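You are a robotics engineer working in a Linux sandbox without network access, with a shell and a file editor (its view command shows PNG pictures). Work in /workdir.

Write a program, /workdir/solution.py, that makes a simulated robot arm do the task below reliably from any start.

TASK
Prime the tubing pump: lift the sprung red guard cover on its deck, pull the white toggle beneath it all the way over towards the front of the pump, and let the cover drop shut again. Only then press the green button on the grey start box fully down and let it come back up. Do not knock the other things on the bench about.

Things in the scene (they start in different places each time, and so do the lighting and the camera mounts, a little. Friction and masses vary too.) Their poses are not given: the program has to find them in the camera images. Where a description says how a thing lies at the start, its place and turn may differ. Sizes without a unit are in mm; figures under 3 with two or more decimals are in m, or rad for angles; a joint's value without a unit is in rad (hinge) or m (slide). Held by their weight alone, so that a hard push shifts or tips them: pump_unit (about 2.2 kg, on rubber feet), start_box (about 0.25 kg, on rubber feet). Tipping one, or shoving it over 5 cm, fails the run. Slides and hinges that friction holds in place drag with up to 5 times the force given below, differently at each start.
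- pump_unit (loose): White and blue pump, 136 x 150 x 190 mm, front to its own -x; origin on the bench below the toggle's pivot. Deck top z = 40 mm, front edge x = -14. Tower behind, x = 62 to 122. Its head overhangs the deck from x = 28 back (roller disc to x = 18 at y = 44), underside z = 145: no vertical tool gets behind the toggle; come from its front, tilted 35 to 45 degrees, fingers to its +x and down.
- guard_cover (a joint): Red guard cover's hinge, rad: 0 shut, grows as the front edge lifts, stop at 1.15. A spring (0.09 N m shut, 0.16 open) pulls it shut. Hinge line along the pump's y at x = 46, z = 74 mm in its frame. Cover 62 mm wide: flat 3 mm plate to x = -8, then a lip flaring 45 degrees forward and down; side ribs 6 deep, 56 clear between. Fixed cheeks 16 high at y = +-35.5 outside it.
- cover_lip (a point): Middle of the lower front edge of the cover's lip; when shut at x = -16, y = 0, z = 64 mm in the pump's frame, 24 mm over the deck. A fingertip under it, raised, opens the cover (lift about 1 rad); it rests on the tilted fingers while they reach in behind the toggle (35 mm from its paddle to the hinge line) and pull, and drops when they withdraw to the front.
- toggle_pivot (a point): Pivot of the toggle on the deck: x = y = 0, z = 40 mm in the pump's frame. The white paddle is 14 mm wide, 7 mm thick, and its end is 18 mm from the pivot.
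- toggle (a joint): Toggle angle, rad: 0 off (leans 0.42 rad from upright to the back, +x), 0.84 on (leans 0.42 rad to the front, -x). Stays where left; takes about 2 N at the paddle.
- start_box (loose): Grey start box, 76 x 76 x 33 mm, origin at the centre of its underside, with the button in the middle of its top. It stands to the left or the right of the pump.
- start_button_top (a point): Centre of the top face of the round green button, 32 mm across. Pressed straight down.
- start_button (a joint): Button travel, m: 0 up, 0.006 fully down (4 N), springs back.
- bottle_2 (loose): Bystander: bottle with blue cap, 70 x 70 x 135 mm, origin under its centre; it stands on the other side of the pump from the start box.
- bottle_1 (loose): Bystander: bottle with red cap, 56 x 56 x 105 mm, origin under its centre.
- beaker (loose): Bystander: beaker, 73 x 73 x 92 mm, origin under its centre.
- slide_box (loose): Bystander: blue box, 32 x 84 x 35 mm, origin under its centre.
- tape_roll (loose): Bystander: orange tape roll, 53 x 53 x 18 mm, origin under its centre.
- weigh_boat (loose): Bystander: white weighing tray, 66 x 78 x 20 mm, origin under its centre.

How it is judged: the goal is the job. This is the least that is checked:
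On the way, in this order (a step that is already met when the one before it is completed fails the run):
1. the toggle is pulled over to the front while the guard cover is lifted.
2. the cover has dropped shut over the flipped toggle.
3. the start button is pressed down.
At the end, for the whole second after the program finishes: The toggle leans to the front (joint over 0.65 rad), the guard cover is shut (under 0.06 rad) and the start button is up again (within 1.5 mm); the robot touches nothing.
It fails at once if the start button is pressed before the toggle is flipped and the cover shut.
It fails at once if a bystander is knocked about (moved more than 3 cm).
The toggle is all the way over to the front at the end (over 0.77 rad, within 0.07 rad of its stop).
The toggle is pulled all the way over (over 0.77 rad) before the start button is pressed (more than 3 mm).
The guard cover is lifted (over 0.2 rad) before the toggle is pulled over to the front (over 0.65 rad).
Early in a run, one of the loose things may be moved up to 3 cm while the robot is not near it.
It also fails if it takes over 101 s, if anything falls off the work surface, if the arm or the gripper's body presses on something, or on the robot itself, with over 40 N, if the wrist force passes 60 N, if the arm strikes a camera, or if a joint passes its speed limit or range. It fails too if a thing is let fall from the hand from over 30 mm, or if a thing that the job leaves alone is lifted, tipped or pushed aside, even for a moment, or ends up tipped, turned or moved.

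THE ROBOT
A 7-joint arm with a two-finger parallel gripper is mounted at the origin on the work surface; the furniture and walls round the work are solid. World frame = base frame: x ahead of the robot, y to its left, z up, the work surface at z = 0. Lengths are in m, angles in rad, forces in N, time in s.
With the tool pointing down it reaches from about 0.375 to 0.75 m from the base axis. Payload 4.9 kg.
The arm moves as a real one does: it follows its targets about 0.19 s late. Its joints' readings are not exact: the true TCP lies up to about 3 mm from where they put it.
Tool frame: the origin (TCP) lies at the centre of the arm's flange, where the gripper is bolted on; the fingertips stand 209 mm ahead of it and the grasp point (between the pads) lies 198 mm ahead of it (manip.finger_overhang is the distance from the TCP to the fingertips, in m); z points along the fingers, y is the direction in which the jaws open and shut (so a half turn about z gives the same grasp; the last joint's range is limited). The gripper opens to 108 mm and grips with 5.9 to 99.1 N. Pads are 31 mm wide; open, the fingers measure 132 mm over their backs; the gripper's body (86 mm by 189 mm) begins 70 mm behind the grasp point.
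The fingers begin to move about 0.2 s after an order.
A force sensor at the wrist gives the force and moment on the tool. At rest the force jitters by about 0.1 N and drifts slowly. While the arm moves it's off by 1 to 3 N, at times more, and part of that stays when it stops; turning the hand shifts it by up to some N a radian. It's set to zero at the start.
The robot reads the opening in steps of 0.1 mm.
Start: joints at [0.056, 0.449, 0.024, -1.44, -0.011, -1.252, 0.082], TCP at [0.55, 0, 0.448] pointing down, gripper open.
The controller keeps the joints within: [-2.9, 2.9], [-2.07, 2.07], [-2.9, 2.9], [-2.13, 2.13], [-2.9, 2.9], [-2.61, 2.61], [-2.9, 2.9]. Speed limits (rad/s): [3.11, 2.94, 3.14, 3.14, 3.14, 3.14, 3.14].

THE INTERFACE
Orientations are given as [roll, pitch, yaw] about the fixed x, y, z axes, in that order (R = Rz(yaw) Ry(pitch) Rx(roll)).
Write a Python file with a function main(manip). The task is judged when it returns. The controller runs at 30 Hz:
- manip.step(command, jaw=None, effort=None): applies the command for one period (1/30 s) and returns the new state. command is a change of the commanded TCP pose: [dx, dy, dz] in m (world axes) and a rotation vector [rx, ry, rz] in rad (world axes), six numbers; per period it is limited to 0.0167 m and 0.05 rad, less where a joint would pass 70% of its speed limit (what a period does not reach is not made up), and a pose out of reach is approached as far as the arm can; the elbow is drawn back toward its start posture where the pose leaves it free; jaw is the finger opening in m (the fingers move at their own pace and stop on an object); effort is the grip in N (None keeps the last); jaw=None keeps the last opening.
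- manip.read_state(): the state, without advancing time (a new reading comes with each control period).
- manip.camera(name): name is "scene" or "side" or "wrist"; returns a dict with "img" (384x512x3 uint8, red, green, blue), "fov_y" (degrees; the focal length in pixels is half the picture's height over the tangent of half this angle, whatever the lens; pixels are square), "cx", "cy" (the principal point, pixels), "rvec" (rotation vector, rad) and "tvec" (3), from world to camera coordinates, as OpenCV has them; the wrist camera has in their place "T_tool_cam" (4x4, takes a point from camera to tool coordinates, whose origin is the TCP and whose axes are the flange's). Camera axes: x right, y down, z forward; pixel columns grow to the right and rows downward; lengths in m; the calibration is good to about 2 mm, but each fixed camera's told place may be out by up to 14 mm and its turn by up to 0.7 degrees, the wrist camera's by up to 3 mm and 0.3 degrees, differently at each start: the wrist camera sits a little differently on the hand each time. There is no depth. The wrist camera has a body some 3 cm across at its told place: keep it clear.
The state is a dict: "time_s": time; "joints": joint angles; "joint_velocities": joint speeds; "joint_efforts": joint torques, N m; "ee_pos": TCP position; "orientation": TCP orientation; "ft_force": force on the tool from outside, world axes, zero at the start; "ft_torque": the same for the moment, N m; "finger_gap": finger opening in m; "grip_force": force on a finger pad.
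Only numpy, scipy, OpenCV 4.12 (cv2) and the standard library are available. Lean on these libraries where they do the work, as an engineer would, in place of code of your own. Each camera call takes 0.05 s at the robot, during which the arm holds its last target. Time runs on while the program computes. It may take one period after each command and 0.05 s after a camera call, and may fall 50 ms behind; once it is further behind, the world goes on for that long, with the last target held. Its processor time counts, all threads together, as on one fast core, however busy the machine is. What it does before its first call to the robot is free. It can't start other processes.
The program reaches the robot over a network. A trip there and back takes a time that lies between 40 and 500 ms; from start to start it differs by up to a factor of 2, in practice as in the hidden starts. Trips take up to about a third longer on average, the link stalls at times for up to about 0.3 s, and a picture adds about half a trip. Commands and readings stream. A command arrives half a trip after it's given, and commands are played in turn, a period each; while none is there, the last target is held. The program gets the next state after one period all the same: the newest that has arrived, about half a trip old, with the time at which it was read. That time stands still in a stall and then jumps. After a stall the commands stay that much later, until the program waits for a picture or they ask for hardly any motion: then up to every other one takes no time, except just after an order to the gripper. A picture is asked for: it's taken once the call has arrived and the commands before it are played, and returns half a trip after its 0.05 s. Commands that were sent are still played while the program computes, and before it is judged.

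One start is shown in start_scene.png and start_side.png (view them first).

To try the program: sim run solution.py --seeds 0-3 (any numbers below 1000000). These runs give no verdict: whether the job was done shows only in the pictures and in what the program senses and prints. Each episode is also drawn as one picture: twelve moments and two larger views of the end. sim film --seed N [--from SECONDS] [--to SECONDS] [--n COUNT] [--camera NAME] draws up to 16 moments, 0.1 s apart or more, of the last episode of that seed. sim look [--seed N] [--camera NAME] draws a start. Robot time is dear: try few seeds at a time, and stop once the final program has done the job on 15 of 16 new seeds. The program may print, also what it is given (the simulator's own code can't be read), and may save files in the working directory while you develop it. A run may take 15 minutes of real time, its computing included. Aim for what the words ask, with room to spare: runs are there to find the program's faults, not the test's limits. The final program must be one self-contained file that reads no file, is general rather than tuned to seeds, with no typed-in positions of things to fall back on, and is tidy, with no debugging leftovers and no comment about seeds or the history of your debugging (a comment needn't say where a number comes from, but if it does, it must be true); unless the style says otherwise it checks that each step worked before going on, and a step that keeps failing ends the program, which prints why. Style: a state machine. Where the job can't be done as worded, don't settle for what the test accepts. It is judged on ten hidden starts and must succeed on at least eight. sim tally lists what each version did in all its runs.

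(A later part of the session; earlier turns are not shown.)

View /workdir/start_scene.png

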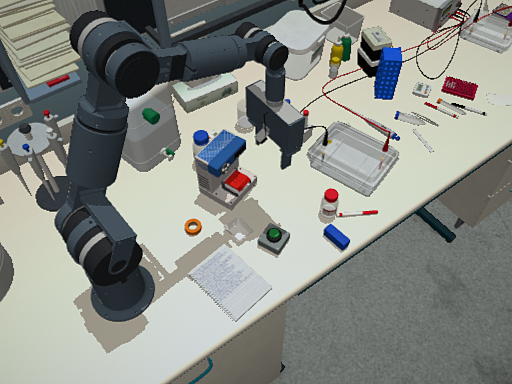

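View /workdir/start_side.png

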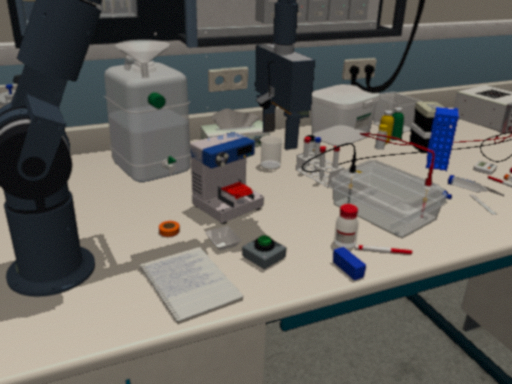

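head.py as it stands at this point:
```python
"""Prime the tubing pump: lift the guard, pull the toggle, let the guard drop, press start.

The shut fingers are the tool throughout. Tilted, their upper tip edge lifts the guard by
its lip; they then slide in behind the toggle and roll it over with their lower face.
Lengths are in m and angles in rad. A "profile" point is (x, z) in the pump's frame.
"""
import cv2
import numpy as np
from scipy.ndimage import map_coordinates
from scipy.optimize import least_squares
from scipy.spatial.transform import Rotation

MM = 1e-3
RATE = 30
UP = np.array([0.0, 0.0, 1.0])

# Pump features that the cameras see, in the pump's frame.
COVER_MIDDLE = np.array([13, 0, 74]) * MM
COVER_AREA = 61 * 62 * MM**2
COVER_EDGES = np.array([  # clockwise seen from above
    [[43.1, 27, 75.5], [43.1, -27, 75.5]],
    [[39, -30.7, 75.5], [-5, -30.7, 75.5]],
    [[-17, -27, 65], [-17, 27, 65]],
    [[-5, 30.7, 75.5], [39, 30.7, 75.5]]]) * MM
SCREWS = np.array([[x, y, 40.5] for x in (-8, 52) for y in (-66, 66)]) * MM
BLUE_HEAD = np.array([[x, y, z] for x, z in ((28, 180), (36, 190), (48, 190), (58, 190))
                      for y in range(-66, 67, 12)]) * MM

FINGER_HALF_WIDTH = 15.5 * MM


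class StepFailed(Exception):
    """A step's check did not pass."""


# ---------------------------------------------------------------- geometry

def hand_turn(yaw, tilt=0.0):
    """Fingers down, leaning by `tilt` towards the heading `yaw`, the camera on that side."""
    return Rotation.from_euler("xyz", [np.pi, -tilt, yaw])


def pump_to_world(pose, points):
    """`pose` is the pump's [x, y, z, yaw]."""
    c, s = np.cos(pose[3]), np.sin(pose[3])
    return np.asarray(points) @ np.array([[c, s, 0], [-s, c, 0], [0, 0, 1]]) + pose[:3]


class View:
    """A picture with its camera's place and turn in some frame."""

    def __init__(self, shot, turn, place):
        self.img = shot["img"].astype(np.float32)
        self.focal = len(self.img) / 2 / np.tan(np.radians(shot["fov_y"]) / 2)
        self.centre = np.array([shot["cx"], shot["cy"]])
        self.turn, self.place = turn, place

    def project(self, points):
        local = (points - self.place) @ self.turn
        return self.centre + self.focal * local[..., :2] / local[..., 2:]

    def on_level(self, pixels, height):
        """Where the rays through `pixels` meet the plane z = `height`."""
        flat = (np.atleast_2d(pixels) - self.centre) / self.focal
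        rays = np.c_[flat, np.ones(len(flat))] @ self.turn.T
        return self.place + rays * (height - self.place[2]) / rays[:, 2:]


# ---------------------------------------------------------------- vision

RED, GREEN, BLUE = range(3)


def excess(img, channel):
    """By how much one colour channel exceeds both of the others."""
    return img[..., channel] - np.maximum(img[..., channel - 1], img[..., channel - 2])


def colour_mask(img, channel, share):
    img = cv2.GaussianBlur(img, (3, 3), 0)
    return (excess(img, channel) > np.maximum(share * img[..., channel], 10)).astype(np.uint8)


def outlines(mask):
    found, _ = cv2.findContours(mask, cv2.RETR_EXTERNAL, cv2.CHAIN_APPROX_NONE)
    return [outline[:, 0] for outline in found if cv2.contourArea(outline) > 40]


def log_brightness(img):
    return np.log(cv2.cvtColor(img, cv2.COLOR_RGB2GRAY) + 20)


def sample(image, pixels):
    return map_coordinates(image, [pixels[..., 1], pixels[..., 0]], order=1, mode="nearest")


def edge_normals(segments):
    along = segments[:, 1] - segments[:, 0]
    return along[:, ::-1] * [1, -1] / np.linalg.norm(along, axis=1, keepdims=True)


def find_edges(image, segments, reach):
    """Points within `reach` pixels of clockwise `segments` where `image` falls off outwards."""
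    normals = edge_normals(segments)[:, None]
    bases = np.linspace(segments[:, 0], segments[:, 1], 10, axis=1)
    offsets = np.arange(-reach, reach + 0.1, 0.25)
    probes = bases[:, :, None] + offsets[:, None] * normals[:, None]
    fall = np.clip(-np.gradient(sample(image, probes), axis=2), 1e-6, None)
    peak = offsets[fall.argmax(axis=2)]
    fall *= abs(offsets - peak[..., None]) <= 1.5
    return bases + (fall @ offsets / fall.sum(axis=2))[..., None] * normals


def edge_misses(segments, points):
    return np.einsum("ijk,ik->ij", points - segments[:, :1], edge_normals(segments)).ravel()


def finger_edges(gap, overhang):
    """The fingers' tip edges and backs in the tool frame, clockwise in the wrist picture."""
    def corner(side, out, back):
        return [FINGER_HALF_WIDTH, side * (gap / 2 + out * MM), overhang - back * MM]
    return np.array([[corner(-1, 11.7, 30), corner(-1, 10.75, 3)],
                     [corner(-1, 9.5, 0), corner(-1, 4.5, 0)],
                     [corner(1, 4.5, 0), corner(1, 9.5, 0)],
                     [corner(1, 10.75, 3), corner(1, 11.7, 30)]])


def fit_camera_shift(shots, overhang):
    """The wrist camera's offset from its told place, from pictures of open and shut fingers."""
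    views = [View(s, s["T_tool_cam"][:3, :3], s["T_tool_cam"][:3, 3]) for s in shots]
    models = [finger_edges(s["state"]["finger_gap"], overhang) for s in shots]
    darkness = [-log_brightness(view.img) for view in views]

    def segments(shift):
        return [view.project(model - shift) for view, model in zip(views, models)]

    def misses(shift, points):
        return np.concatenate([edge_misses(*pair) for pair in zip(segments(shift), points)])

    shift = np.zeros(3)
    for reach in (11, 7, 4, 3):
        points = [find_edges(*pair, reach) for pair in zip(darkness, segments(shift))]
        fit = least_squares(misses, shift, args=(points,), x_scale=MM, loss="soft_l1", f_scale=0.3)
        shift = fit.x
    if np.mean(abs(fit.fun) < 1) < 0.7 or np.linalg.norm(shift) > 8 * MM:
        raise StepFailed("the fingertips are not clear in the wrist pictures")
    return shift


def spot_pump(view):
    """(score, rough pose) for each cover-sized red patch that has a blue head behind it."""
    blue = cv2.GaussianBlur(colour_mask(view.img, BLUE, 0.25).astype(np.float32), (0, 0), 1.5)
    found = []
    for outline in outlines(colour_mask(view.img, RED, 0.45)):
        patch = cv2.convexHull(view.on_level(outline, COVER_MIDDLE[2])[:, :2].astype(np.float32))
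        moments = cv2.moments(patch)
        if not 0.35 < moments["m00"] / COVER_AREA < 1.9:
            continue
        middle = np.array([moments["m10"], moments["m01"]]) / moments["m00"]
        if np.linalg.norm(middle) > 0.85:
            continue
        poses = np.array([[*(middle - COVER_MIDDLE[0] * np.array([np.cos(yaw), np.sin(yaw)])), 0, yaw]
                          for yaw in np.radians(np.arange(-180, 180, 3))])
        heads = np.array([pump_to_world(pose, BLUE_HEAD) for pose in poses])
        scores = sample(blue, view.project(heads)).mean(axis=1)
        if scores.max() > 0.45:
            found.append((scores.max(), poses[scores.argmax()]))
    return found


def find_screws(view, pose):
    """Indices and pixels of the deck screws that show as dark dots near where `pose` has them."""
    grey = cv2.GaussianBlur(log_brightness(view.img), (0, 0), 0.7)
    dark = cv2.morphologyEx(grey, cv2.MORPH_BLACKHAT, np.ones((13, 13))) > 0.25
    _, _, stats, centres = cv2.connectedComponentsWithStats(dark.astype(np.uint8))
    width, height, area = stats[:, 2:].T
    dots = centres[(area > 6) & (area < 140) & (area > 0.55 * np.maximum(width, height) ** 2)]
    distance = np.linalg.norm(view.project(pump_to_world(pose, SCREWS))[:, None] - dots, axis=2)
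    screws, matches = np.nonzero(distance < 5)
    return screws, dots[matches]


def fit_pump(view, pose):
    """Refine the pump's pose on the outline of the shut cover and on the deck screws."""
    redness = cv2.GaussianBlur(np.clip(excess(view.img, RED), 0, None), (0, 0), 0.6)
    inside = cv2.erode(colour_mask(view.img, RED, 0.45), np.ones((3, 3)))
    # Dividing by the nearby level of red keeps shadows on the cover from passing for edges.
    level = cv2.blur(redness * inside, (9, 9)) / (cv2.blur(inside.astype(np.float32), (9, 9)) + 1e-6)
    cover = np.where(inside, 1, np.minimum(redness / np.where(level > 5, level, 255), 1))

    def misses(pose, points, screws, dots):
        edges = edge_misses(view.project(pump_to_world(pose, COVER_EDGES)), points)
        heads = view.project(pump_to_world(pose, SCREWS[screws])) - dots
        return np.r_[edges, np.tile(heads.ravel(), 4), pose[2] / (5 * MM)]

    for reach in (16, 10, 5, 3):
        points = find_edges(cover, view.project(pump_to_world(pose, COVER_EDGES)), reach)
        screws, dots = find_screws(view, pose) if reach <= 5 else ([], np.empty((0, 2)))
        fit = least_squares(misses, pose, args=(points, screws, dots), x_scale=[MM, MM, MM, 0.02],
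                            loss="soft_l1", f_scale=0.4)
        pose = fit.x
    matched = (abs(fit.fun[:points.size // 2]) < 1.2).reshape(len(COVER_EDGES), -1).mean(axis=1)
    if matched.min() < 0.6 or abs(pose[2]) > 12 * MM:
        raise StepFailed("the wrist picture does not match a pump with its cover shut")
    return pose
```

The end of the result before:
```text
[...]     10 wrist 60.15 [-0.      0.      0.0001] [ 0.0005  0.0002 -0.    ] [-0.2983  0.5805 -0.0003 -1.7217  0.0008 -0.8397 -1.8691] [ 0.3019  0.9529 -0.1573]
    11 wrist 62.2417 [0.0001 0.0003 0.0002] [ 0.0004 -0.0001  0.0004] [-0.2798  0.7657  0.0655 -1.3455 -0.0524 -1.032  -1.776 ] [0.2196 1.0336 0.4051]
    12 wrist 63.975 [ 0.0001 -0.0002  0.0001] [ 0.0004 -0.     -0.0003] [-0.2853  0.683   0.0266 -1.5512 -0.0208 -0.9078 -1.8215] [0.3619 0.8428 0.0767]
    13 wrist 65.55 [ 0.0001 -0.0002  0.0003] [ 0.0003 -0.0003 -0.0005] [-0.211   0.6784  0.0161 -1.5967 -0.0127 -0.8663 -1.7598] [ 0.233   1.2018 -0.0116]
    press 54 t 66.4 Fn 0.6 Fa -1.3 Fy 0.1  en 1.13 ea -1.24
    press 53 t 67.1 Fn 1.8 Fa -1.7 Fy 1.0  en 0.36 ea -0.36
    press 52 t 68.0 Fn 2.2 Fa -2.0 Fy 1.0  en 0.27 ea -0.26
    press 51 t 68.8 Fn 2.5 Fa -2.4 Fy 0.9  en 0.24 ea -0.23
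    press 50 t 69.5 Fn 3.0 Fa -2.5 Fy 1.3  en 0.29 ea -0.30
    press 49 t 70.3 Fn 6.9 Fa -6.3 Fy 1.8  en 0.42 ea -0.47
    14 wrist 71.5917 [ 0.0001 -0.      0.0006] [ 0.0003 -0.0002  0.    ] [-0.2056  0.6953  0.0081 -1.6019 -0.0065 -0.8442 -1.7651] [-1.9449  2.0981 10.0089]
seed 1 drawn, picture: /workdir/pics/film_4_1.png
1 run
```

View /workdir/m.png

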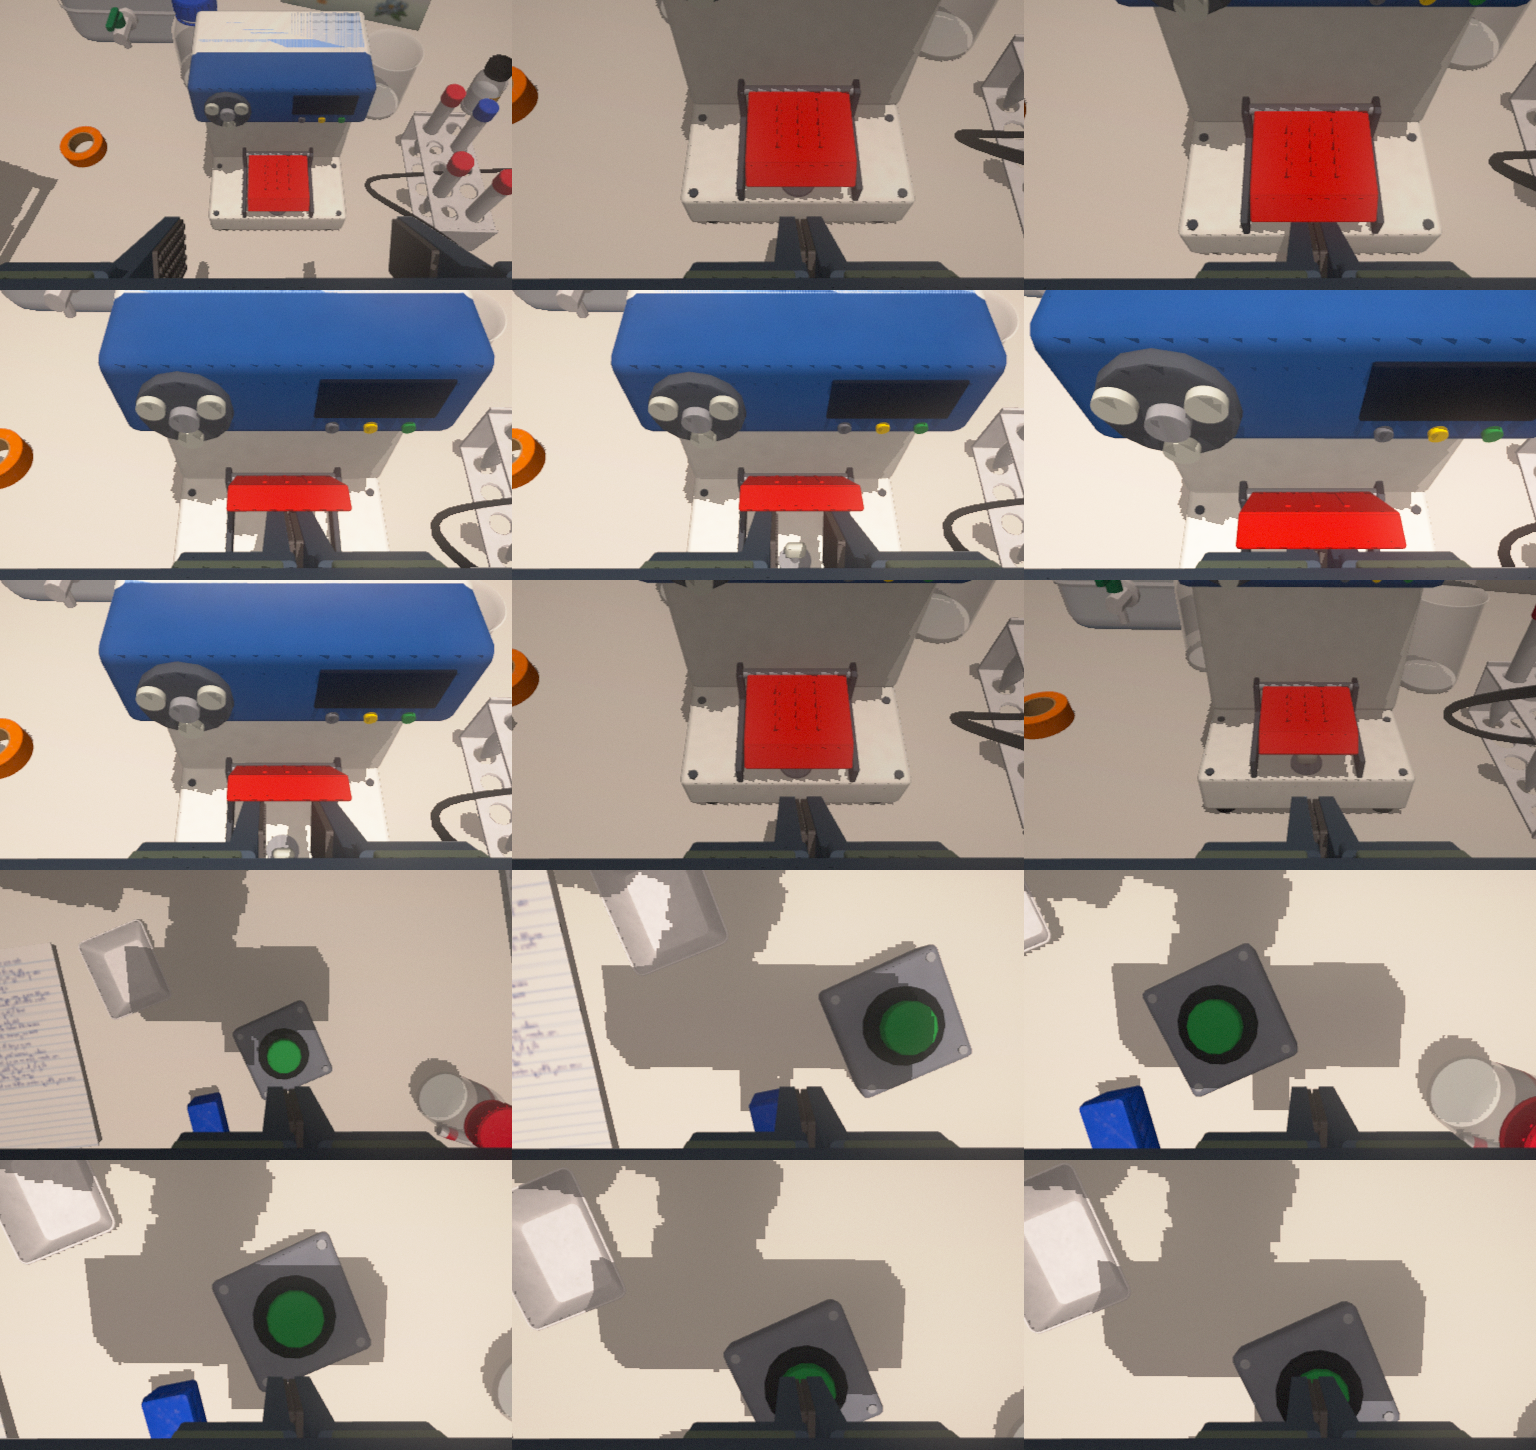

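```bash
cd /workdir; cat > t2.py <<'E'
exec(open('head.py').read())
import pickle
S,log,pose,sh=pickle.load(open('d/p2.pkl','rb'))
def view(s):
    R=Rotation.from_euler('xyz',s['st']['orientation']).as_matrix(); T=s['T_tool_cam']; return View(s,R@T[:3,:3],s['st']['ee_pos']+R@(T[:3,3]+sh))
out=[]
for i,t in ((4,.42),(6,-.42)):
    k=10;x0,y0=250,230; im=cv2.resize(S[i]['img'][y0:y0+60,x0:x0+64,::-1],None,fx=k,fy=k,interpolation=cv2.INTER_CUBIC)
    pts=np.array([[u*np.cos(t)+18*np.sin(t),y,40-u*np.sin(t)+18*np.cos(t)] for u in(-3.5,3.5) for y in (-7,7)])*MM
    for p in view(S[i]).project(pump_to_world(pose,pts)): cv2.circle(im,(int((p[0]-x0+.5)*k),int((p[1]-y0+.5)*k)),3,(0,0,255),-1)
    out.append(im)
k=5;x0,y0=160,30; im=cv2.resize(S[0]['img'][y0:y0+110,x0:x0+256,::-1],None,fx=k,fy=k)
pts=np.array([[x,y,z] for x,z in((28,150),(28,160),(28,170),(28,180),(36,190),(46,190),(56,190),(66,190)) for y in range(-70,71,10)])*MM
for p in view(S[0]).project(pump_to_world(pose,pts)): cv2.circle(im,(int((p[0]-x0+.5)*k),int((p[1]-y0+.5)*k)),3,(0,0,255),-1)
cv2.imwrite('m.png',np.vstack([np.hstack(out),im]))
for l in log:
    if 70<l['time_s']<70.6 or 33.3<l['time_s']<34.4: print(l['time_s'],abs(l['joint_velocities']).max().round(4),l['ft_force'].round(1))
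E
python3 t2.py
```

View /workdir/m.png

```text
33.3333 0.0007 [-0.6  3.6 -1.1]
33.3667 0.0009 [-0.6  3.5 -1.1]
33.4 0.0013 [-0.6  3.5 -1.1]
33.45 0.0011 [-0.4  3.6 -1.1]
33.4833 0.0012 [-0.6  3.5 -1.1]
33.4917 0.0018 [-0.5  3.7 -1.1]
33.525 0.0025 [-0.5  4.  -1.2]
33.5583 0.0036 [-0.6  4.  -1.2]
33.5917 0.0087 [-0.6  3.9 -1.2]
33.65 0.0092 [-0.3  3.8 -1.2]
33.675 0.0099 [-0.2  4.  -1.2]
33.7083 0.0108 [-0.1  4.  -1.4]
33.7417 0.0105 [-0.4  3.7 -1.5]
33.7833 0.0071 [-0.   3.5 -1.5]
33.8167 0.0069 [ 0.   3.6 -1.6]
33.85 0.0055 [ 0.1  3.6 -1.5]
33.8833 0.0033 [-0.3  3.5 -1.7]
33.9167 0.0031 [-0.2  3.6 -1.6]
33.9417 0.0016 [-0.1  3.7 -1.9]
33.975 0.0014 [ 0.1  3.5 -1.9]
34.0083 0.0017 [ 0.   3.6 -2. ]
34.0417 0.0018 [ 0.   3.6 -2. ]
34.0833 0.0013 [ 0.   3.6 -1.9]
34.1167 0.002 [ 0.   3.6 -2. ]
34.1417 0.0018 [ 0.2  3.4 -1.9]
34.175 0.0013 [ 0.1  3.3 -2. ]
34.2167 0.001 [ 0.1  3.3 -2. ]
34.25 0.0009 [ 0.2  3.4 -2. ]
34.275 0.0012 [ 0.1  3.5 -1.9]
34.3083 0.0009 [ 0.1  3.4 -2.1]
34.3333 0.001 [ 0.1  3.5 -2.2]
34.3667 0.0008 [ 0.1  3.4 -2.2]
70.025 0.0016 [-1.1  1.3  3.9]
70.0667 0.0025 [-1.1  1.3  3.9]
70.1 0.0015 [-1.1  1.3  3.9]
70.1333 0.0024 [-1.   1.3  3.9]
70.1667 0.0047 [-1.2  1.3  3.9]
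70.2 0.006 [-1.2  1.5  4. ]
70.2333 0.0093 [-1.1  1.5  4.2]
70.25 0.0095 [-1.2  1.4  4.1]
70.2833 0.0034 [-1.5  1.8  7.7]
70.3167 0.0022 [-1.6  2.1  9.1]
70.35 0.002 [-1.8  2.   9.2]
70.3833 0.0012 [-1.9  2.1  9.3]
70.4167 0.0016 [-2.   2.   9.2]
70.45 0.0011 [-2.   2.1  9.2]
70.4833 0.0019 [-2.   2.1  9.1]
70.525 0.0012 [-2.2  2.1  9.3]
70.5583 0.0016 [-2.1  2.1  9.9]
70.5833 0.0014 [-2.   2.1 10.1]
```

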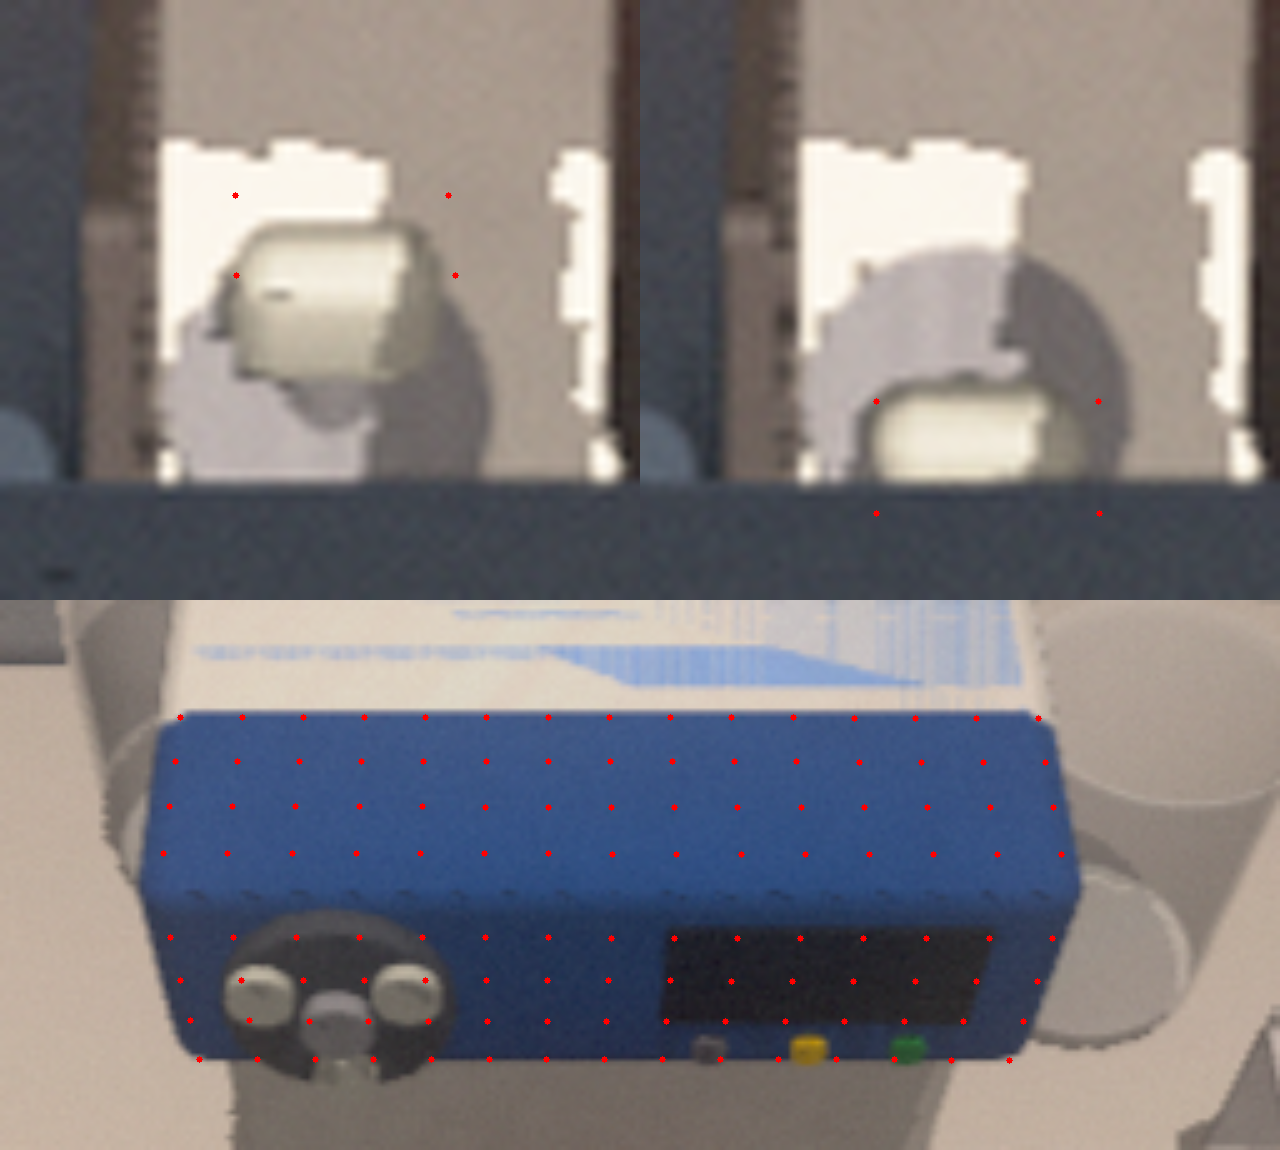

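```bash
cd /workdir; python3 - <<'E'
s=open('head.py').read()
s=s.replace('''BLUE_HEAD = np.array([[x, y, z] for x, z in ((28, 180), (36, 190), (48, 190), (58, 190))
                      for y in range(-66, 67, 12)]) * MM

FINGER_HALF_WIDTH = 15.5 * MM
''','''BLUE_HEAD = np.array([[x, y, 190] for x in (33, 47, 61) for y in range(-70, 71, 14)]
                     + [[28, y, z] for y in (-70, -8, 4, 16, 70) for z in (157, 167, 177)]) * MM

# The mechanism, in profile.
HINGE = np.array([46, 74]) * MM
LIP = np.array([-17, 63]) * MM          # where the fingers meet the shut cover
PIVOT = np.array([0, 40]) * MM
PADDLE_END = np.array([0, 18]) * MM     # from the pivot, with the paddle upright
PADDLE_BACK = np.array([3.5, 18]) * MM  # the edge that the fingers bear on
TOGGLE_TRAVEL = 0.84
TOWER_BOUNDS = np.array([[18, -75], [122, 75]]) * MM  # (x, y) of the tower and head

BUTTON_HEIGHT = 55 * MM
BUTTON_DIAMETER = 32 * MM

# How the job is done.
FINGER_HALF_WIDTH = 15.5 * MM
ENTRY_TILT = np.radians(35)  # keeps the hand over things that stand before the pump
WORK_TILT = np.radians(40)   # keeps the hand off the pump's head
COVER_LIFT = 0.95
COVER_PEEK = 0.75            # cover angle at which the camera looks at the toggle
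COVER_RELEASE = 0.17
HOOK_CLEARANCE = 2.2 * MM
HOOK_DEPTH = 8 * MM
TRAVEL_HEIGHT = 0.26         # of the fingertips
BUMP_FORCE = 15.0
PULL_FORCE_LIMIT = 24.0
PRESS_FORCE = 8.0
MAX_TRIES = 3
TIME_LIMIT = 95.0
''')
s=s.replace('''class View:''','''def swung(offset, angle):
    """A profile vector turned about the pump's y axis: its top goes to the back."""
    c, s = np.cos(angle), np.sin(angle)
    return np.array([[c, s], [-s, c]]) @ offset


def finger_axes(tilt):
    """Profile directions along the fingers and across them, towards the hinge."""
    return swung([0, -1], -tilt), swung([1, 0], -tilt)


def on_cover(point, angle):
    """Where a profile point of the shut cover is when the cover is open by `angle`."""
    return HINGE + swung(point - HINGE, angle)


def under_lip(angle, drawn_back=0.0, clearance=0.0):
    """Fingertip profile point and tilt that hold the cover open by `angle`."""
    tilt = np.interp(angle, [0, COVER_PEEK], [ENTRY_TILT, WORK_TILT])
    overlap = np.interp(angle, [0, COVER_PEEK], [8 * MM, 11 * MM])
    along, across = finger_axes(tilt)
    offset = (overlap - drawn_back) * along - (FINGER_HALF_WIDTH + clearance) * across
    return on_cover(LIP, angle) + offset, tilt


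def behind_paddle(angle, depth, clearance):
    """Fingertip profile point and tilt that put the fingers behind the toggle at `angle`."""
    along, across = finger_axes(WORK_TILT)
    edge = PIVOT + swung(PADDLE_BACK, TOGGLE_TRAVEL / 2 - angle)
    return edge + depth * along + (FINGER_HALF_WIDTH + clearance) * across, WORK_TILT


class View:''')
s=s.replace('''    if matched.min() < 0.6 or''','''    if matched.min() < 0.6 or''').replace("for reach in (16, 10, 5, 3):","for reach in (16, 12, 8, 5, 3):")
s+='''

def spot_buttons(view):
    """Centres of the green patches that have the button's size and shape, best match first."""
    found = []
    for outline in outlines(colour_mask(view.img, GREEN, 0.3)):
        rim = view.on_level(outline, BUTTON_HEIGHT)[:, :2] / MM
        centre, axes, _ = cv2.fitEllipse(rim.astype(np.float32))
        mismatch = abs(np.array(axes) * MM / BUTTON_DIAMETER - 1).max()
        if mismatch < 0.3:
            found.append((mismatch, np.r_[np.array(centre) * MM, BUTTON_HEIGHT]))
    return [centre for _, centre in sorted(found, key=lambda entry: entry[0])]


def measure_button(view, centre):
    """The centre and apparent diameter of the button's rim, seen from above."""
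    angles = -np.linspace(0, 2 * np.pi, 17)
    ring = view.project(centre + BUTTON_DIAMETER / 2 * np.c_[np.cos(angles), np.sin(angles), 0 * angles])
    greenness = cv2.GaussianBlur(excess(view.img, GREEN), (0, 0), 0.7)
    pixels = find_edges(greenness, np.stack([ring[:-1], ring[1:]], axis=1), 4)
    rim = view.on_level(pixels.reshape(-1, 2), BUTTON_HEIGHT)[:, :2]
    x, y, radius = least_squares(lambda c: (np.linalg.norm(rim - c[:2], axis=1) - c[2]) / MM,
                                 [*centre[:2], BUTTON_DIAMETER / 2], loss="soft_l1", f_scale=0.3).x
    return np.array([x, y, BUTTON_HEIGHT]), 2 * radius


# ---------------------------------------------------------------- arm

class Arm:
    """Moves the hand by its fingertip point and takes located pictures."""

    def __init__(self, manip):
        self.manip = manip
        self.finger = manip.finger_overhang * UP
        self.state = manip.read_state()
        self.tip, self.turn = self.measured()  # the commanded pose
        self.force_zero = np.zeros(3)
        self.camera_shift = np.zeros(3)

    def measured(self):
        turn = Rotation.from_euler("xyz", self.state["orientation"])
        return self.state["ee_pos"] + turn.apply(self.finger), turn

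    def force(self):
        return self.state["ft_force"] - self.force_zero

    def tare(self):
        self.force_zero = np.array(self.state["ft_force"])

    def command(self, tip, turn, **gripper):
        shift = tip - turn.apply(self.finger) - self.tip + self.turn.apply(self.finger)
        self.state = self.manip.step(np.r_[shift, (turn * self.turn.inv()).as_rotvec()], **gripper)
        self.tip, self.turn = tip, turn

    def set_jaw(self, opening):
        self.command(self.tip, self.turn, jaw=opening, effort=40.0)

    def settle(self, delay=0.65):
        """Hold until the readings, which lag the commands, show the arm at rest."""
        start = self.state["time_s"]
        for _ in range(2 * RATE):
            self.command(self.tip, self.turn)
            if self.state["time_s"] > start + delay and abs(self.state["joint_velocities"]).max() < 0.005:
                return

    def move(self, *waypoints, speed=0.25, guard=BUMP_FORCE):
        """Go smoothly through (tip, turn) waypoints; stop if the force passes `guard`."""
        tips = np.array([self.tip] + [tip for tip, _ in waypoints])
        turns = Rotation.concatenate([self.turn] + [turn for _, turn in waypoints])
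        legs = np.maximum(np.linalg.norm(np.diff(tips, axis=0), axis=1) / speed,
                          (turns[1:] * turns[:-1].inv()).magnitude() / TURN_SPEED)
        times = np.r_[0, np.cumsum(legs + 1e-6)]
        tip_at, turn_at = make_interp_spline(times, tips, k=1), Slerp(times, turns)
        for u in np.linspace(0, 1, max(6, int(1.5 * times[-1] * RATE) + 2))[1:]:
            moment = times[-1] * (u * u * (3 - 2 * u))
            self.command(tip_at(moment), turn_at(moment))
            if np.linalg.norm(self.force()) > guard:
                self.move(self.measured(), guard=np.inf)
                raise StepFailed("the hand met an unexpected force")

    def travel(self, *waypoints, speed=0.25):
        """Move through free space, come to rest and zero the force there."""
        self.move(*waypoints, speed=speed)
        self.settle()
        if np.linalg.norm(self.measured()[0] - self.tip) > 1.5 * MM:  # the controller cut the move short
            self.tip, self.turn = self.measured()
        self.tare()

    def fixed_view(self, name):
        shot = self.manip.camera(name)
        turn = Rotation.from_rotvec(shot["rvec"]).as_matrix().T
        return View(shot, turn, -turn @ shot["tvec"])

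    def wrist_shot(self):
        shot = self.manip.camera("wrist")
        self.state = self.manip.read_state()
        return {**shot, "state": self.state}

    def wrist_view(self, shot=None):
        shot = shot or self.wrist_shot()
        hand = Rotation.from_euler("xyz", shot["state"]["orientation"]).as_matrix()
        mount = shot["T_tool_cam"]
        place = shot["state"]["ee_pos"] + hand @ (mount[:3, 3] + self.camera_shift)
        return View(shot, hand @ mount[:3, :3], place)


# ---------------------------------------------------------------- the job

class PrimePump:
    """The steps of the job. Each one checks its result and raises StepFailed if it is wrong."""

    def __init__(self, manip):
        self.arm = Arm(manip)
        self.pump = None           # [x, y, z, yaw]
        self.pump_guesses = []
        self.button = None
        self.button_guesses = []
        self.button_size = None    # apparent diameter while it is up
        self.hover = None          # hand pose from which the button was measured
        self.finger_shots = []
        self.under_cover = False

    def at(self, profile, tilt):
        """Hand pose for a fingertip point in the pump's middle plane."""
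        return pump_to_world(self.pump, [profile[0], 0, profile[1]]), hand_turn(self.pump[3], tilt)

    def cover_arc(self, start, end):
        return [self.at(*under_lip(angle)) for angle in np.linspace(start, end, 12)]

    def read_across(self, view, image, profile, offsets):
        """Mean of `image` at a profile point, over `offsets` (mm) along the pump's y."""
        points = [[profile[0], y * MM, profile[1]] for y in offsets]
        return sample(image.astype(np.float32), view.project(pump_to_world(self.pump, points))).mean()

    def rise(self):
        """Go straight up to where the hand clears everything near the pump."""
        arm = self.arm
        if arm.tip[2] < TRAVEL_HEIGHT - MM:
            arm.move((np.r_[arm.tip[:2], TRAVEL_HEIGHT], arm.turn))

    def lower_cover(self, guard=BUMP_FORCE):
        """Bring the cover nearly shut and slip the fingers out from under its lip."""
        self.arm.set_jaw(0.0)
        self.arm.move(*self.cover_arc(COVER_PEEK, COVER_RELEASE),
                      self.at(*under_lip(COVER_RELEASE, 12 * MM, 8 * MM)),
                      self.at(*under_lip(COVER_RELEASE, 25 * MM, 8 * MM)), speed=0.05, guard=guard)
        self.under_cover = False

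    def back_off(self):
        """After a failed step, take the hand off whatever it was working on."""
        if self.under_cover:
            self.arm.move(self.at(*under_lip(COVER_PEEK)), speed=0.05, guard=np.inf)
            self.lower_cover(guard=np.inf)
        elif self.hover is not None:
            self.arm.move(self.hover, guard=np.inf)
        self.arm.settle()

    def find_pump(self):
        """Get the pump's rough pose from the fixed cameras, with the hand out of their way."""
        arm = self.arm
        if not self.pump_guesses:
            self.rise()
            arm.travel((np.array([0.5, 0.0, 0.36]), hand_turn(np.pi / 4)))
            views = [arm.fixed_view("scene"), arm.fixed_view("side")]
            self.pump_guesses = sorted((g for view in views for g in spot_pump(view)), key=lambda g: g[0])
            self.button_guesses = [centre for view in views for centre in spot_buttons(view)]
        if not self.pump_guesses:
            raise StepFailed("neither fixed camera sees the pump")
        self.pump = self.pump_guesses.pop()[1]

    def survey_pump(self):
        """Look at the pump from above its front, with the fingers open."""
        arm = self.arm
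        self.rise()
        arm.set_jaw(0.108)
        arm.travel(self.at(np.array([-70, 230]) * MM, np.radians(26)))
        self.finger_shots = [arm.wrist_shot()]
        view = arm.wrist_view(self.finger_shots[0])
        guesses = spot_pump(view)
        if not guesses:
            raise StepFailed("the wrist camera does not see the pump")
        self.pump = fit_pump(view, max(guesses, key=lambda guess: guess[0])[1])

    def align(self):
        """Just before the lip, measure the pump and the fingertips in one picture."""
        arm = self.arm
        arm.set_jaw(0.0)
        arm.travel(self.at(*under_lip(0, 70 * MM, 4 * MM)), self.at(*under_lip(0, 32 * MM, 4 * MM)), speed=0.15)
        shot = arm.wrist_shot()
        arm.camera_shift = fit_camera_shift(self.finger_shots + [shot], arm.manip.finger_overhang)
        self.pump = fit_pump(arm.wrist_view(shot), self.pump)

    def lift_cover(self):
        arm = self.arm
        arm.move(self.at(*under_lip(0, 20 * MM, 3 * MM)), self.at(*under_lip(0, 0, 3 * MM)), speed=0.05)
        self.under_cover = True
        arm.move(*self.cover_arc(0, COVER_LIFT), speed=0.04)
        arm.settle()
        view = arm.wrist_view()
        red = colour_mask(view.img, RED, 0.45)
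        lip_face = on_cover(np.array([-13, 70]) * MM, COVER_LIFT)
        lip_up = self.read_across(view, red, lip_face, range(-24, 25, 8))
        plate_down = self.read_across(view, red, COVER_MIDDLE[::2] - [8 * MM, 0], (-26, -23, 23, 26))
        if lip_up < 0.7 or plate_down > 0.3:
            raise StepFailed("the cover did not come up with the fingers")

    def reach_behind(self):
        """Slide the fingers down between the paddle and the hinge."""
        arm = self.arm
        arm.set_jaw(0.0)
        arm.move(self.at(*behind_paddle(0, -30 * MM, HOOK_CLEARANCE)),
                 self.at(*behind_paddle(0, -6 * MM, HOOK_CLEARANCE)), speed=0.05)
        arm.move(self.at(*behind_paddle(0, 2 * MM, HOOK_CLEARANCE)), speed=0.02)
        for depth in (2 * MM, 5 * MM, HOOK_DEPTH):
            arm.move(self.at(*behind_paddle(0, depth, HOOK_CLEARANCE)), speed=0.02)
            arm.settle()
            if np.linalg.norm(arm.force()) > BLOCKED_FORCE:
                raise StepFailed("the fingers are blocked on the way in behind the toggle")

    def pull_toggle(self):
        """Follow the paddle's arc, making up for the arm's give, until its stop is felt.

        A straight pull would jam the paddle; on the arc, friction helps it over.
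        """
        arm = self.arm
        across = arm.turn.apply([1, 0, 0])

        def pull(angles, preload):
            arm.move(*[self.at(*behind_paddle(a, HOOK_DEPTH - 2 * MM * a - preload / 2, -preload))
                       for a in angles], speed=0.015, guard=PULL_FORCE_LIMIT)
            arm.settle()
            return arm.measured()[0] @ across, arm.force() @ across

        preload = 0.0
        for angles in np.split(np.linspace(0, TOGGLE_TRAVEL, 12), 4):
            place, push = pull(angles, preload)
            preload = np.clip(place - arm.tip @ across, 0, 3 * MM)

        stop = self.at(*behind_paddle(TOGGLE_TRAVEL, 0, 0))[0] @ across
        readings = [(place, push)]
        for extra in np.arange(1, 7) * MM:
            place, push = pull([TOGGLE_TRAVEL], preload + extra)
            if any(was - place < 0.5 * MM and push - pushed > STOP_FORCE_RISE for was, pushed in readings):
                if place - stop > 2 * MM:
                    raise StepFailed("the toggle stuck short of its stop")
                return
            readings.append((place, push))
        raise StepFailed("the toggle's stop was not felt")

    def check_toggle(self):
        """Let go of the paddle and look at it between the parted fingers."""
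        arm = self.arm
        arm.move(self.at(*behind_paddle(TOGGLE_TRAVEL, 4 * MM, 3 * MM)), speed=0.03, guard=np.inf)
        arm.move(self.at(*under_lip(COVER_PEEK)), speed=0.05, guard=PULL_FORCE_LIMIT)
        arm.set_jaw(0.022)
        arm.settle(0.9)
        view = arm.wrist_view()
        # The paddle is creamier than its grey base, in light and in shadow.
        cream = np.log((view.img[..., GREEN] + 1) / (view.img[..., BLUE] + 1))
        front, back = (self.read_across(view, cream, PIVOT + swung(PADDLE_END, lean), np.arange(-4, 4.1, 0.5))
                       for lean in (-TOGGLE_TRAVEL / 2, 0.0))
        if front <= back:
            raise StepFailed("the paddle is not at the front")

    def drop_cover(self):
        arm = self.arm
        if self.under_cover:
            self.lower_cover()
        arm.settle()
        self.pump = fit_pump(arm.wrist_view(), self.pump)  # fits only a shut cover

    def find_button(self):
        """Look where the fixed cameras saw green, then to the pump's left and right."""
        arm = self.arm
        self.hover = None
        middle = pump_to_world(self.pump, [54 * MM, 0, 0])

        def beside_pump(centres):
            return [c for c in centres if 0.1 < np.linalg.norm((c - middle)[:2]) < 0.5]

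        sides = [middle + [0, offset, 0] for offset in (0.22, -0.22, -0.38, 0.36)]
        self.rise()
        for spot in beside_pump(self.button_guesses)[:1] + sides:
            arm.travel((np.array([spot[0], spot[1] - 0.05, TRAVEL_HEIGHT]), hand_turn(np.pi / 2)))
            found = beside_pump(spot_buttons(arm.wrist_view()))
            if found:
                self.button = found[0]
                return
        raise StepFailed("no start button beside the pump")

    def aim_at_button(self):
        """Hover over the button, the gripper's narrow side to the pump, and measure it."""
        arm = self.arm
        local = Rotation.from_euler("z", -self.pump[3]).apply(self.button - self.pump[:3])[:2]
        away = local - np.clip(local, *TOWER_BOUNDS)
        turn = hand_turn((self.pump[3] + np.arctan2(away[1], away[0])) % np.pi)
        spot = (self.button - turn.apply([15 * MM, 0, 0]))[:2]
        arm.travel((np.r_[spot, TRAVEL_HEIGHT - 0.05], turn), (np.r_[spot, 0.14], turn))
        self.hover = arm.tip, arm.turn
        view = arm.wrist_view()
        found = [c for c in spot_buttons(view) if np.linalg.norm(c - self.button) < 0.04]
        if not found:
            raise StepFailed("the button is not under the hand")
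        self.button, self.button_size = measure_button(view, found[0])

    def press_button(self):
        """Go down in small steps until the force is well over what the button's spring gives."""
        arm = self.arm
        arm.travel((self.button + 30 * MM * UP, arm.turn), (self.button + 6 * MM * UP, arm.turn), speed=0.12)
        spring_felt = False
        for depth in np.arange(1, 12, 0.9) * MM:
            arm.move((self.button - depth * UP, arm.turn), speed=0.02, guard=np.inf)
            arm.settle()
            push = arm.force()[2]
            if push > PRESS_FORCE:
                if not spring_felt:
                    raise StepFailed("the fingers landed on something that does not give")
                return
            spring_felt = spring_felt or push > 1.5
        raise StepFailed("the button's bottom stop was not felt")

    def release_button(self):
        """Lift off; a button that stayed down would look 2 % smaller than before."""
        self.arm.move((self.arm.tip + 20 * MM * UP, self.arm.turn), self.hover, speed=0.12, guard=np.inf)
        self.arm.settle()
        if measure_button(self.arm.wrist_view(), self.button)[1] < 0.989 * self.button_size:
            raise StepFailed("the button did not come back up")


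# state: (next state if the step worked, next state if it failed)
TRANSITIONS = {
    "find_pump": ("survey_pump", "find_pump"),
    "survey_pump": ("align", "find_pump"),
    "align": ("lift_cover", "survey_pump"),
    "lift_cover": ("reach_behind", "align"),
    "reach_behind": ("pull_toggle", "align"),
    "pull_toggle": ("check_toggle", "align"),
    "check_toggle": ("drop_cover", "align"),
    "drop_cover": ("find_button", "drop_cover"),
    "find_button": ("aim_at_button", "find_button"),
    "aim_at_button": ("press_button", "find_button"),
    "press_button": ("release_button", "aim_at_button"),
    "release_button": ("done", "release_button"),
}


def main(manip):
    job = PrimePump(manip)
    failures = Counter()
    state = "find_pump"
    while state != "done":
        on_success, on_failure = TRANSITIONS[state]
        try:
            getattr(job, state)()
            state = on_success
        except StepFailed as reason:
            failures[state] += 1
            print(f"{state} failed (try {failures[state]}): {reason}")
            job.back_off()
            if failures[state] >= MAX_TRIES or job.arm.state["time_s"] > LAST_RETRY_TIME:
                print(f"Giving up at {state}: {reason}.")
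                return
            state = on_failure
    print("Done: toggle at its front stop, cover shut, start button pressed and up again.")
'''
s=s.replace("        arm.move(self.at(*behind_paddle(0, 2 * MM, HOOK_CLEARANCE)), speed=0.02)\n","")
s=s.replace("TIME_LIMIT = 95.0","LAST_RETRY_TIME = 88.0").replace("BUMP_FORCE = 15.0\n","TURN_SPEED = 1.1\nBUMP_FORCE = 15.0\nBLOCKED_FORCE = 9.0          # the cover alone drags with about 4 N\nSTOP_FORCE_RISE = 3.5\n")
s=s.replace("import cv2\n","from collections import Counter\n\nimport cv2\n").replace("from scipy.ndimage","from scipy.interpolate import make_interp_spline\nfrom scipy.ndimage").replace("import Rotation","import Rotation, Slerp")
open('solution.py','w').write(s)
E
cat > dbg_tail.py <<'E'

import pickle, time as _t
np.set_printoptions(precision=4,suppress=True,linewidth=170)
_main=main
_views=[]; _cur=['']
def _wrap(name):
    f=getattr(PrimePump,name)
    def g(self):
        _cur[0]=name
        try: f(self)
        finally:
            a=self.arm; x=''
            if name in('find_pump','survey_pump','align','drop_cover'): x=(self.pump,a.camera_shift*1e3 if name=='align' else '',(self.pump_guesses,self.button_guesses) if name=='find_pump' else a.state['joints'].round(2))
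            if 'button' in name: x=(self.button,a.tip[2].round(4),a.force().round(1))
            print('%.1f'%a.state['time_s'],name,*x)
            _views.append(('pump',None if self.pump is None else self.pump.copy()))
            pickle.dump(_views,open(_fn[0],'wb'))
    setattr(PrimePump,name,g)
for n in TRANSITIONS: _wrap(n)
for n in ('wrist_view','fixed_view'):
    def mk(f):
        def g(self,*a):
            v=f(self,*a); _views.append((_cur[0],dict(v.__dict__,img=v.img.astype('u1'),state=self.state))); return v
        return g
    setattr(Arm,n,mk(getattr(Arm,n)))
_s=Arm.settle
def _settle(self,*a):
    _s(self,*a)
    if _cur[0] in('reach_behind','pull_toggle'): print('   F',self.turn.inv().apply(self.force()).round(1),'e',(self.turn.inv().apply(self.measured()[0]-self.tip)*1e3).round(1)[::2],end='')
    if _cur[0]=='press_button': print(' %.1f:%.1f'%(self.measured()[0][2]*1e3,self.force()[2]),end='')
Arm.settle=_settle
_mb=measure_button
def measure_button(*a):
    r=_mb(*a); print('  size %.2f'%(r[1]*1e3),end=' '); return r
_fn=['']
def main(m):
    _views.clear(); _fn[0]='d/r_%d.pkl'%(_t.time_ns()//1000%10**11); print(_fn[0]); _main(m)
E
cat solution.py dbg_tail.py > dbg.py; sim run dbg.py --seeds 2-5
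```

```text
seed 2: ran (53.3 s)
  peaks (forces smoothed over 0.04 s; joint_speed as a share of its limit): {'wrist_N': 14.73, 'joint_speed': 0.41}
  printed:
    d/r_88583138280.pkl
    3.1 find_pump [ 0.4931 -0.0495  0.      0.8378]  ([(np.float32(0.8317364), array([ 0.48  , -0.0475,  0.    ,  0.9425]))], [array([ 0.494 , -0.2046,  0.055 ])])
    8.0 survey_pump [ 0.4867 -0.0681  0.0006  0.9044]  [-0.44  0.22 -0.05 -1.85  0.53 -1.03 -1.6 ]
    11.1 align [ 0.4869 -0.0675  0.0014  0.9031] [ 2.0988 -0.5123 -0.3229] [-0.68  0.55  0.07 -1.98  0.86 -0.79 -2.2 ]
    15.6 lift_cover
       F [-2.2 -0.1 -2.3] e [ 0.2 -0.3]   F [-2.2 -0.4 -2.5] e [ 0.2 -0.1]   F [-2.4 -0.  -2.1] e [ 0.1 -0.2]20.1 reach_behind
       F [-0.7 -0.2  2.7] e [0.5 0.2]   F [2.8 0.2 1.8] e [ 0.4 -0. ]   F [1.1 0.2 2.4] e [ 0.1 -0. ]   F [0.7 0.1 3.1] e [ 0.4 -0.1]   F [4.3 1.2 4.8] e [ 0.9 -0.1]   F [7.9 2.8 7.4] e [1.7 0.1]26.4 pull_toggle
    29.2 check_toggle
    32.6 drop_cover [ 0.4869 -0.0676  0.0014  0.9038]  [-0.69  0.55  0.08 -1.98  0.88 -0.8  -2.22]
    37.6 find_button [ 0.504  -0.2203  0.055 ] 0.26 [-0.  -0.2  0.1]
      size 31.39 41.3 aim_at_button [ 0.5033 -0.2201  0.055 ] 0.14 [0.1 0.  0.1]
     61.7:0.6 54.3:1.1 53.3:1.8 52.4:2.3 51.5:2.5 50.6:2.9 49.7:4.1 49.5:13.149.3 press_button [ 0.5033 -0.2201  0.055 ] 0.0486 [-0.2  3.7 13.1]
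      size 31.38 51.8 release_button [ 0.5033 -0.2201  0.055 ] 0.14 [ 0.3  0.5 -0.5]
    Done: toggle at its front stop, cover shut, start button pressed and up again.
seed 3: ran (51.15 s)
  peaks (forces smoothed over 0.04 s; joint_speed as a share of its limit): {'wrist_N': 14.95, 'joint_speed': 0.33}
  printed:
    d/r_88583129273.pkl
    3.1 find_pump [0.5726 0.083  0.     2.1991]  ([(np.float32(0.74694604), array([0.5725, 0.0618, 0.    , 2.2515]))], [array([ 0.5115, -0.1897,  0.055 ])])
    8.5 survey_pump [0.5787 0.085  0.003  2.1552]  [-0.25  0.79  0.39 -0.9   0.1  -1.74 -2.13]
    11.3 align [0.5785 0.0854 0.0013 2.1537] [-0.1504 -0.062   1.389 ] [-0.29  0.98  0.38 -1.03  0.18 -1.53 -2.21]
    15.7 lift_cover
       F [-2.7  0.2 -2.7] e [ 0.1 -0.2]   F [-2.6  0.2 -2.5] e [ 0.1 -0.2]   F [-2.4  0.4 -2.6] e [ 0.1 -0.2]20.0 reach_behind
       F [-0.5  0.3  2.8] e [0.4 0.1]   F [ 3.4 -0.   4.9] e [1.1 0.3]   F [3.4 0.3 3.7] e [1.1 0.1]   F [2.8 0.2 4.7] e [0.9 0.2]   F [4.5 0.1 5.7] e [1.5 0.5]   F [ 6.9 -0.1  7.1] e [2.4 0.9]26.4 pull_toggle
    29.1 check_toggle
    32.2 drop_cover [0.5786 0.0853 0.0013 2.154 ]  [-0.29  1.    0.38 -1.01  0.19 -1.55 -2.22]
    37.5 find_button [ 0.5155 -0.1878  0.055 ] 0.26 [0.1 0.1 0. ]
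      size 31.48 39.6 aim_at_button [ 0.5149 -0.1876  0.055 ] 0.14 [-0.1  0.2 -0.2]
     61.7:-0.3 54.3:1.4 53.3:1.9 52.4:2.5 51.5:2.9 50.6:3.1 49.7:4.0 49.5:13.847.5 press_button [ 0.5149 -0.1876  0.055 ] 0.0486 [-3.8  2.6 13.8]
      size 31.36 49.7 release_button [ 0.5149 -0.1876  0.055 ] 0.14 [ 0.2 -0.1 -0.1]
    Done: toggle at its front stop, cover shut, start button pressed and up again.
seed 4: ran (51.73 s)
  peaks (forces smoothed over 0.04 s; joint_speed as a share of its limit): {'wrist_N': 15.58, 'joint_speed': 0.49}
  printed:
    d/r_88583129232.pkl
    3.2 find_pump [ 0.5691 -0.0112  0.      1.1519]  ([(np.float32(0.72753286), array([0.5663, 0.0086, 0.    , 1.1519]))], [array([ 0.5154, -0.1461,  0.055 ]), array([ 0.5165, -0.1661,  0.055 ])])
    7.4 survey_pump [0.5841 0.0065 0.0001 1.1247]  [-0.45  0.41  0.13 -1.56  0.44 -1.17 -1.66]
    10.6 align [0.5829 0.0042 0.0015 1.1221] [-0.8284 -0.0756 -2.2606] [-0.54  0.65  0.23 -1.73  0.66 -0.83 -1.95]
    15.1 lift_cover
       F [-2.6 -0.1 -2.2] e [ 0.3 -0.2]   F [-3.1  0.3 -2.5] e [ 0.1 -0.1]   F [-3.  -0.2 -2.5] e [ 0.1 -0.1]19.5 reach_behind
       F [0.  0.5 3.9] e [0.8 0.3]   F [ 5.1 -0.3  2.2] e [ 0.6 -0.1]   F [ 3.3 -0.2  2.1] e [ 0.1 -0.1]   F [1.2 0.  4.5] e [ 0.2 -0. ]   F [4.3 0.6 7.2] e [ 0.9 -0. ]   F [7.5 1.4 9.9] e [1.7 0.1]   F [ 9.6  1.8 12.1] e [2.6 0.2]26.6 pull_toggle
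    29.3 check_toggle
    32.5 drop_cover [0.5831 0.0042 0.0014 1.1223]  [-0.56  0.65  0.24 -1.73  0.68 -0.84 -1.97]
    37.2 find_button [ 0.5308 -0.1498  0.055 ] 0.26 [-0.  -0.1 -0.3]
      size 31.24 40.2 aim_at_button [ 0.5306 -0.1493  0.055 ] 0.14 [-0.1 -0.  -0.1]
     61.7:0.3 54.3:1.5 53.3:2.0 52.4:2.5 51.5:2.9 50.6:3.1 49.7:4.5 49.5:13.948.1 press_button [ 0.5306 -0.1493  0.055 ] 0.0486 [-4.5  3.  13.9]
      size 31.22 50.3 release_button [ 0.5306 -0.1493  0.055 ] 0.14 [-0.1  0.3 -0.2]
    Done: toggle at its front stop, cover shut, start button pressed and up again.
seed 5: ran (53.92 s)
  peaks (forces smoothed over 0.04 s; joint_speed as a share of its limit): {'wrist_N': 14.74, 'joint_speed': 0.45}
  printed:
    d/r_88583147940.pkl
    3.1 find_pump [ 0.5459 -0.0495  0.      1.7802]  ([(np.float32(0.81849915), array([ 0.5414, -0.0645,  0.    ,  1.7279]))], [array([0.5044, 0.2177, 0.055 ])])
    7.1 survey_pump [ 0.5484 -0.0588  0.0021  1.7095]  [-0.53  0.65  0.29 -1.16  0.22 -1.57 -2.08]
    10.1 align [ 0.5482 -0.0622  0.0023  1.7086] [-2.1169 -0.7421 -2.0114] [-0.6   0.85  0.31 -1.31  0.31 -1.32 -2.19]
    14.5 lift_cover
       F [-2.5 -0.4 -2.1] e [ 0.2 -0.3]   F [-3.  -0.2 -1.3] e [ 0.2 -0.2]   F [-2.8 -0.3 -1.6] e [ 0.2 -0.2]18.8 reach_behind
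       F [-0.3  0.6  3.3] e [0.6 0.4]   F [4.8 0.4 5.5] e [ 1.5 -0.1]   F [6.6 0.7 2.5] e [ 1.4 -0.6]   F [5.  0.5 3.3] e [ 0.9 -0.6]   F [5.8 0.5 3.8] e [ 1.3 -0.5]   F [8.  0.7 5.2] e [ 2.2 -0.1]   F [10.3  0.7  6.5] e [3.1 0.4]26.1 pull_toggle
    28.9 check_toggle
    32.0 drop_cover [ 0.5484 -0.0621  0.0025  1.709 ]  [-0.62  0.86  0.32 -1.29  0.31 -1.35 -2.2 ]
    37.6 find_button [0.5161 0.228  0.055 ] 0.26 [-0.  -0.2 -0. ]
      size 31.40 40.9 aim_at_button [0.5154 0.228  0.055 ] 0.14 [-0.1  0.   0.2]
     61.1:-0.5 54.4:2.1 53.2:2.3 52.4:2.7 51.5:3.2 50.6:3.7 49.7:4.6 49.5:14.150.1 press_button [0.5154 0.228  0.055 ] 0.0486 [-4.2 -1.2 14.1]
      size 31.44 52.5 release_button [0.5154 0.228  0.055 ] 0.14 [0.2 0.1 0.1]
    Done: toggle at its front stop, cover shut, start button pressed and up again.
seed 2 drawn, picture: /workdir/pics/film_8_2.png
seed 3 drawn, picture: /workdir/pics/film_8_3.png
seed 4 drawn, picture: /workdir/pics/film_8_4.png
seed 5 drawn, picture: /workdir/pics/film_8_5.png
4 run
```

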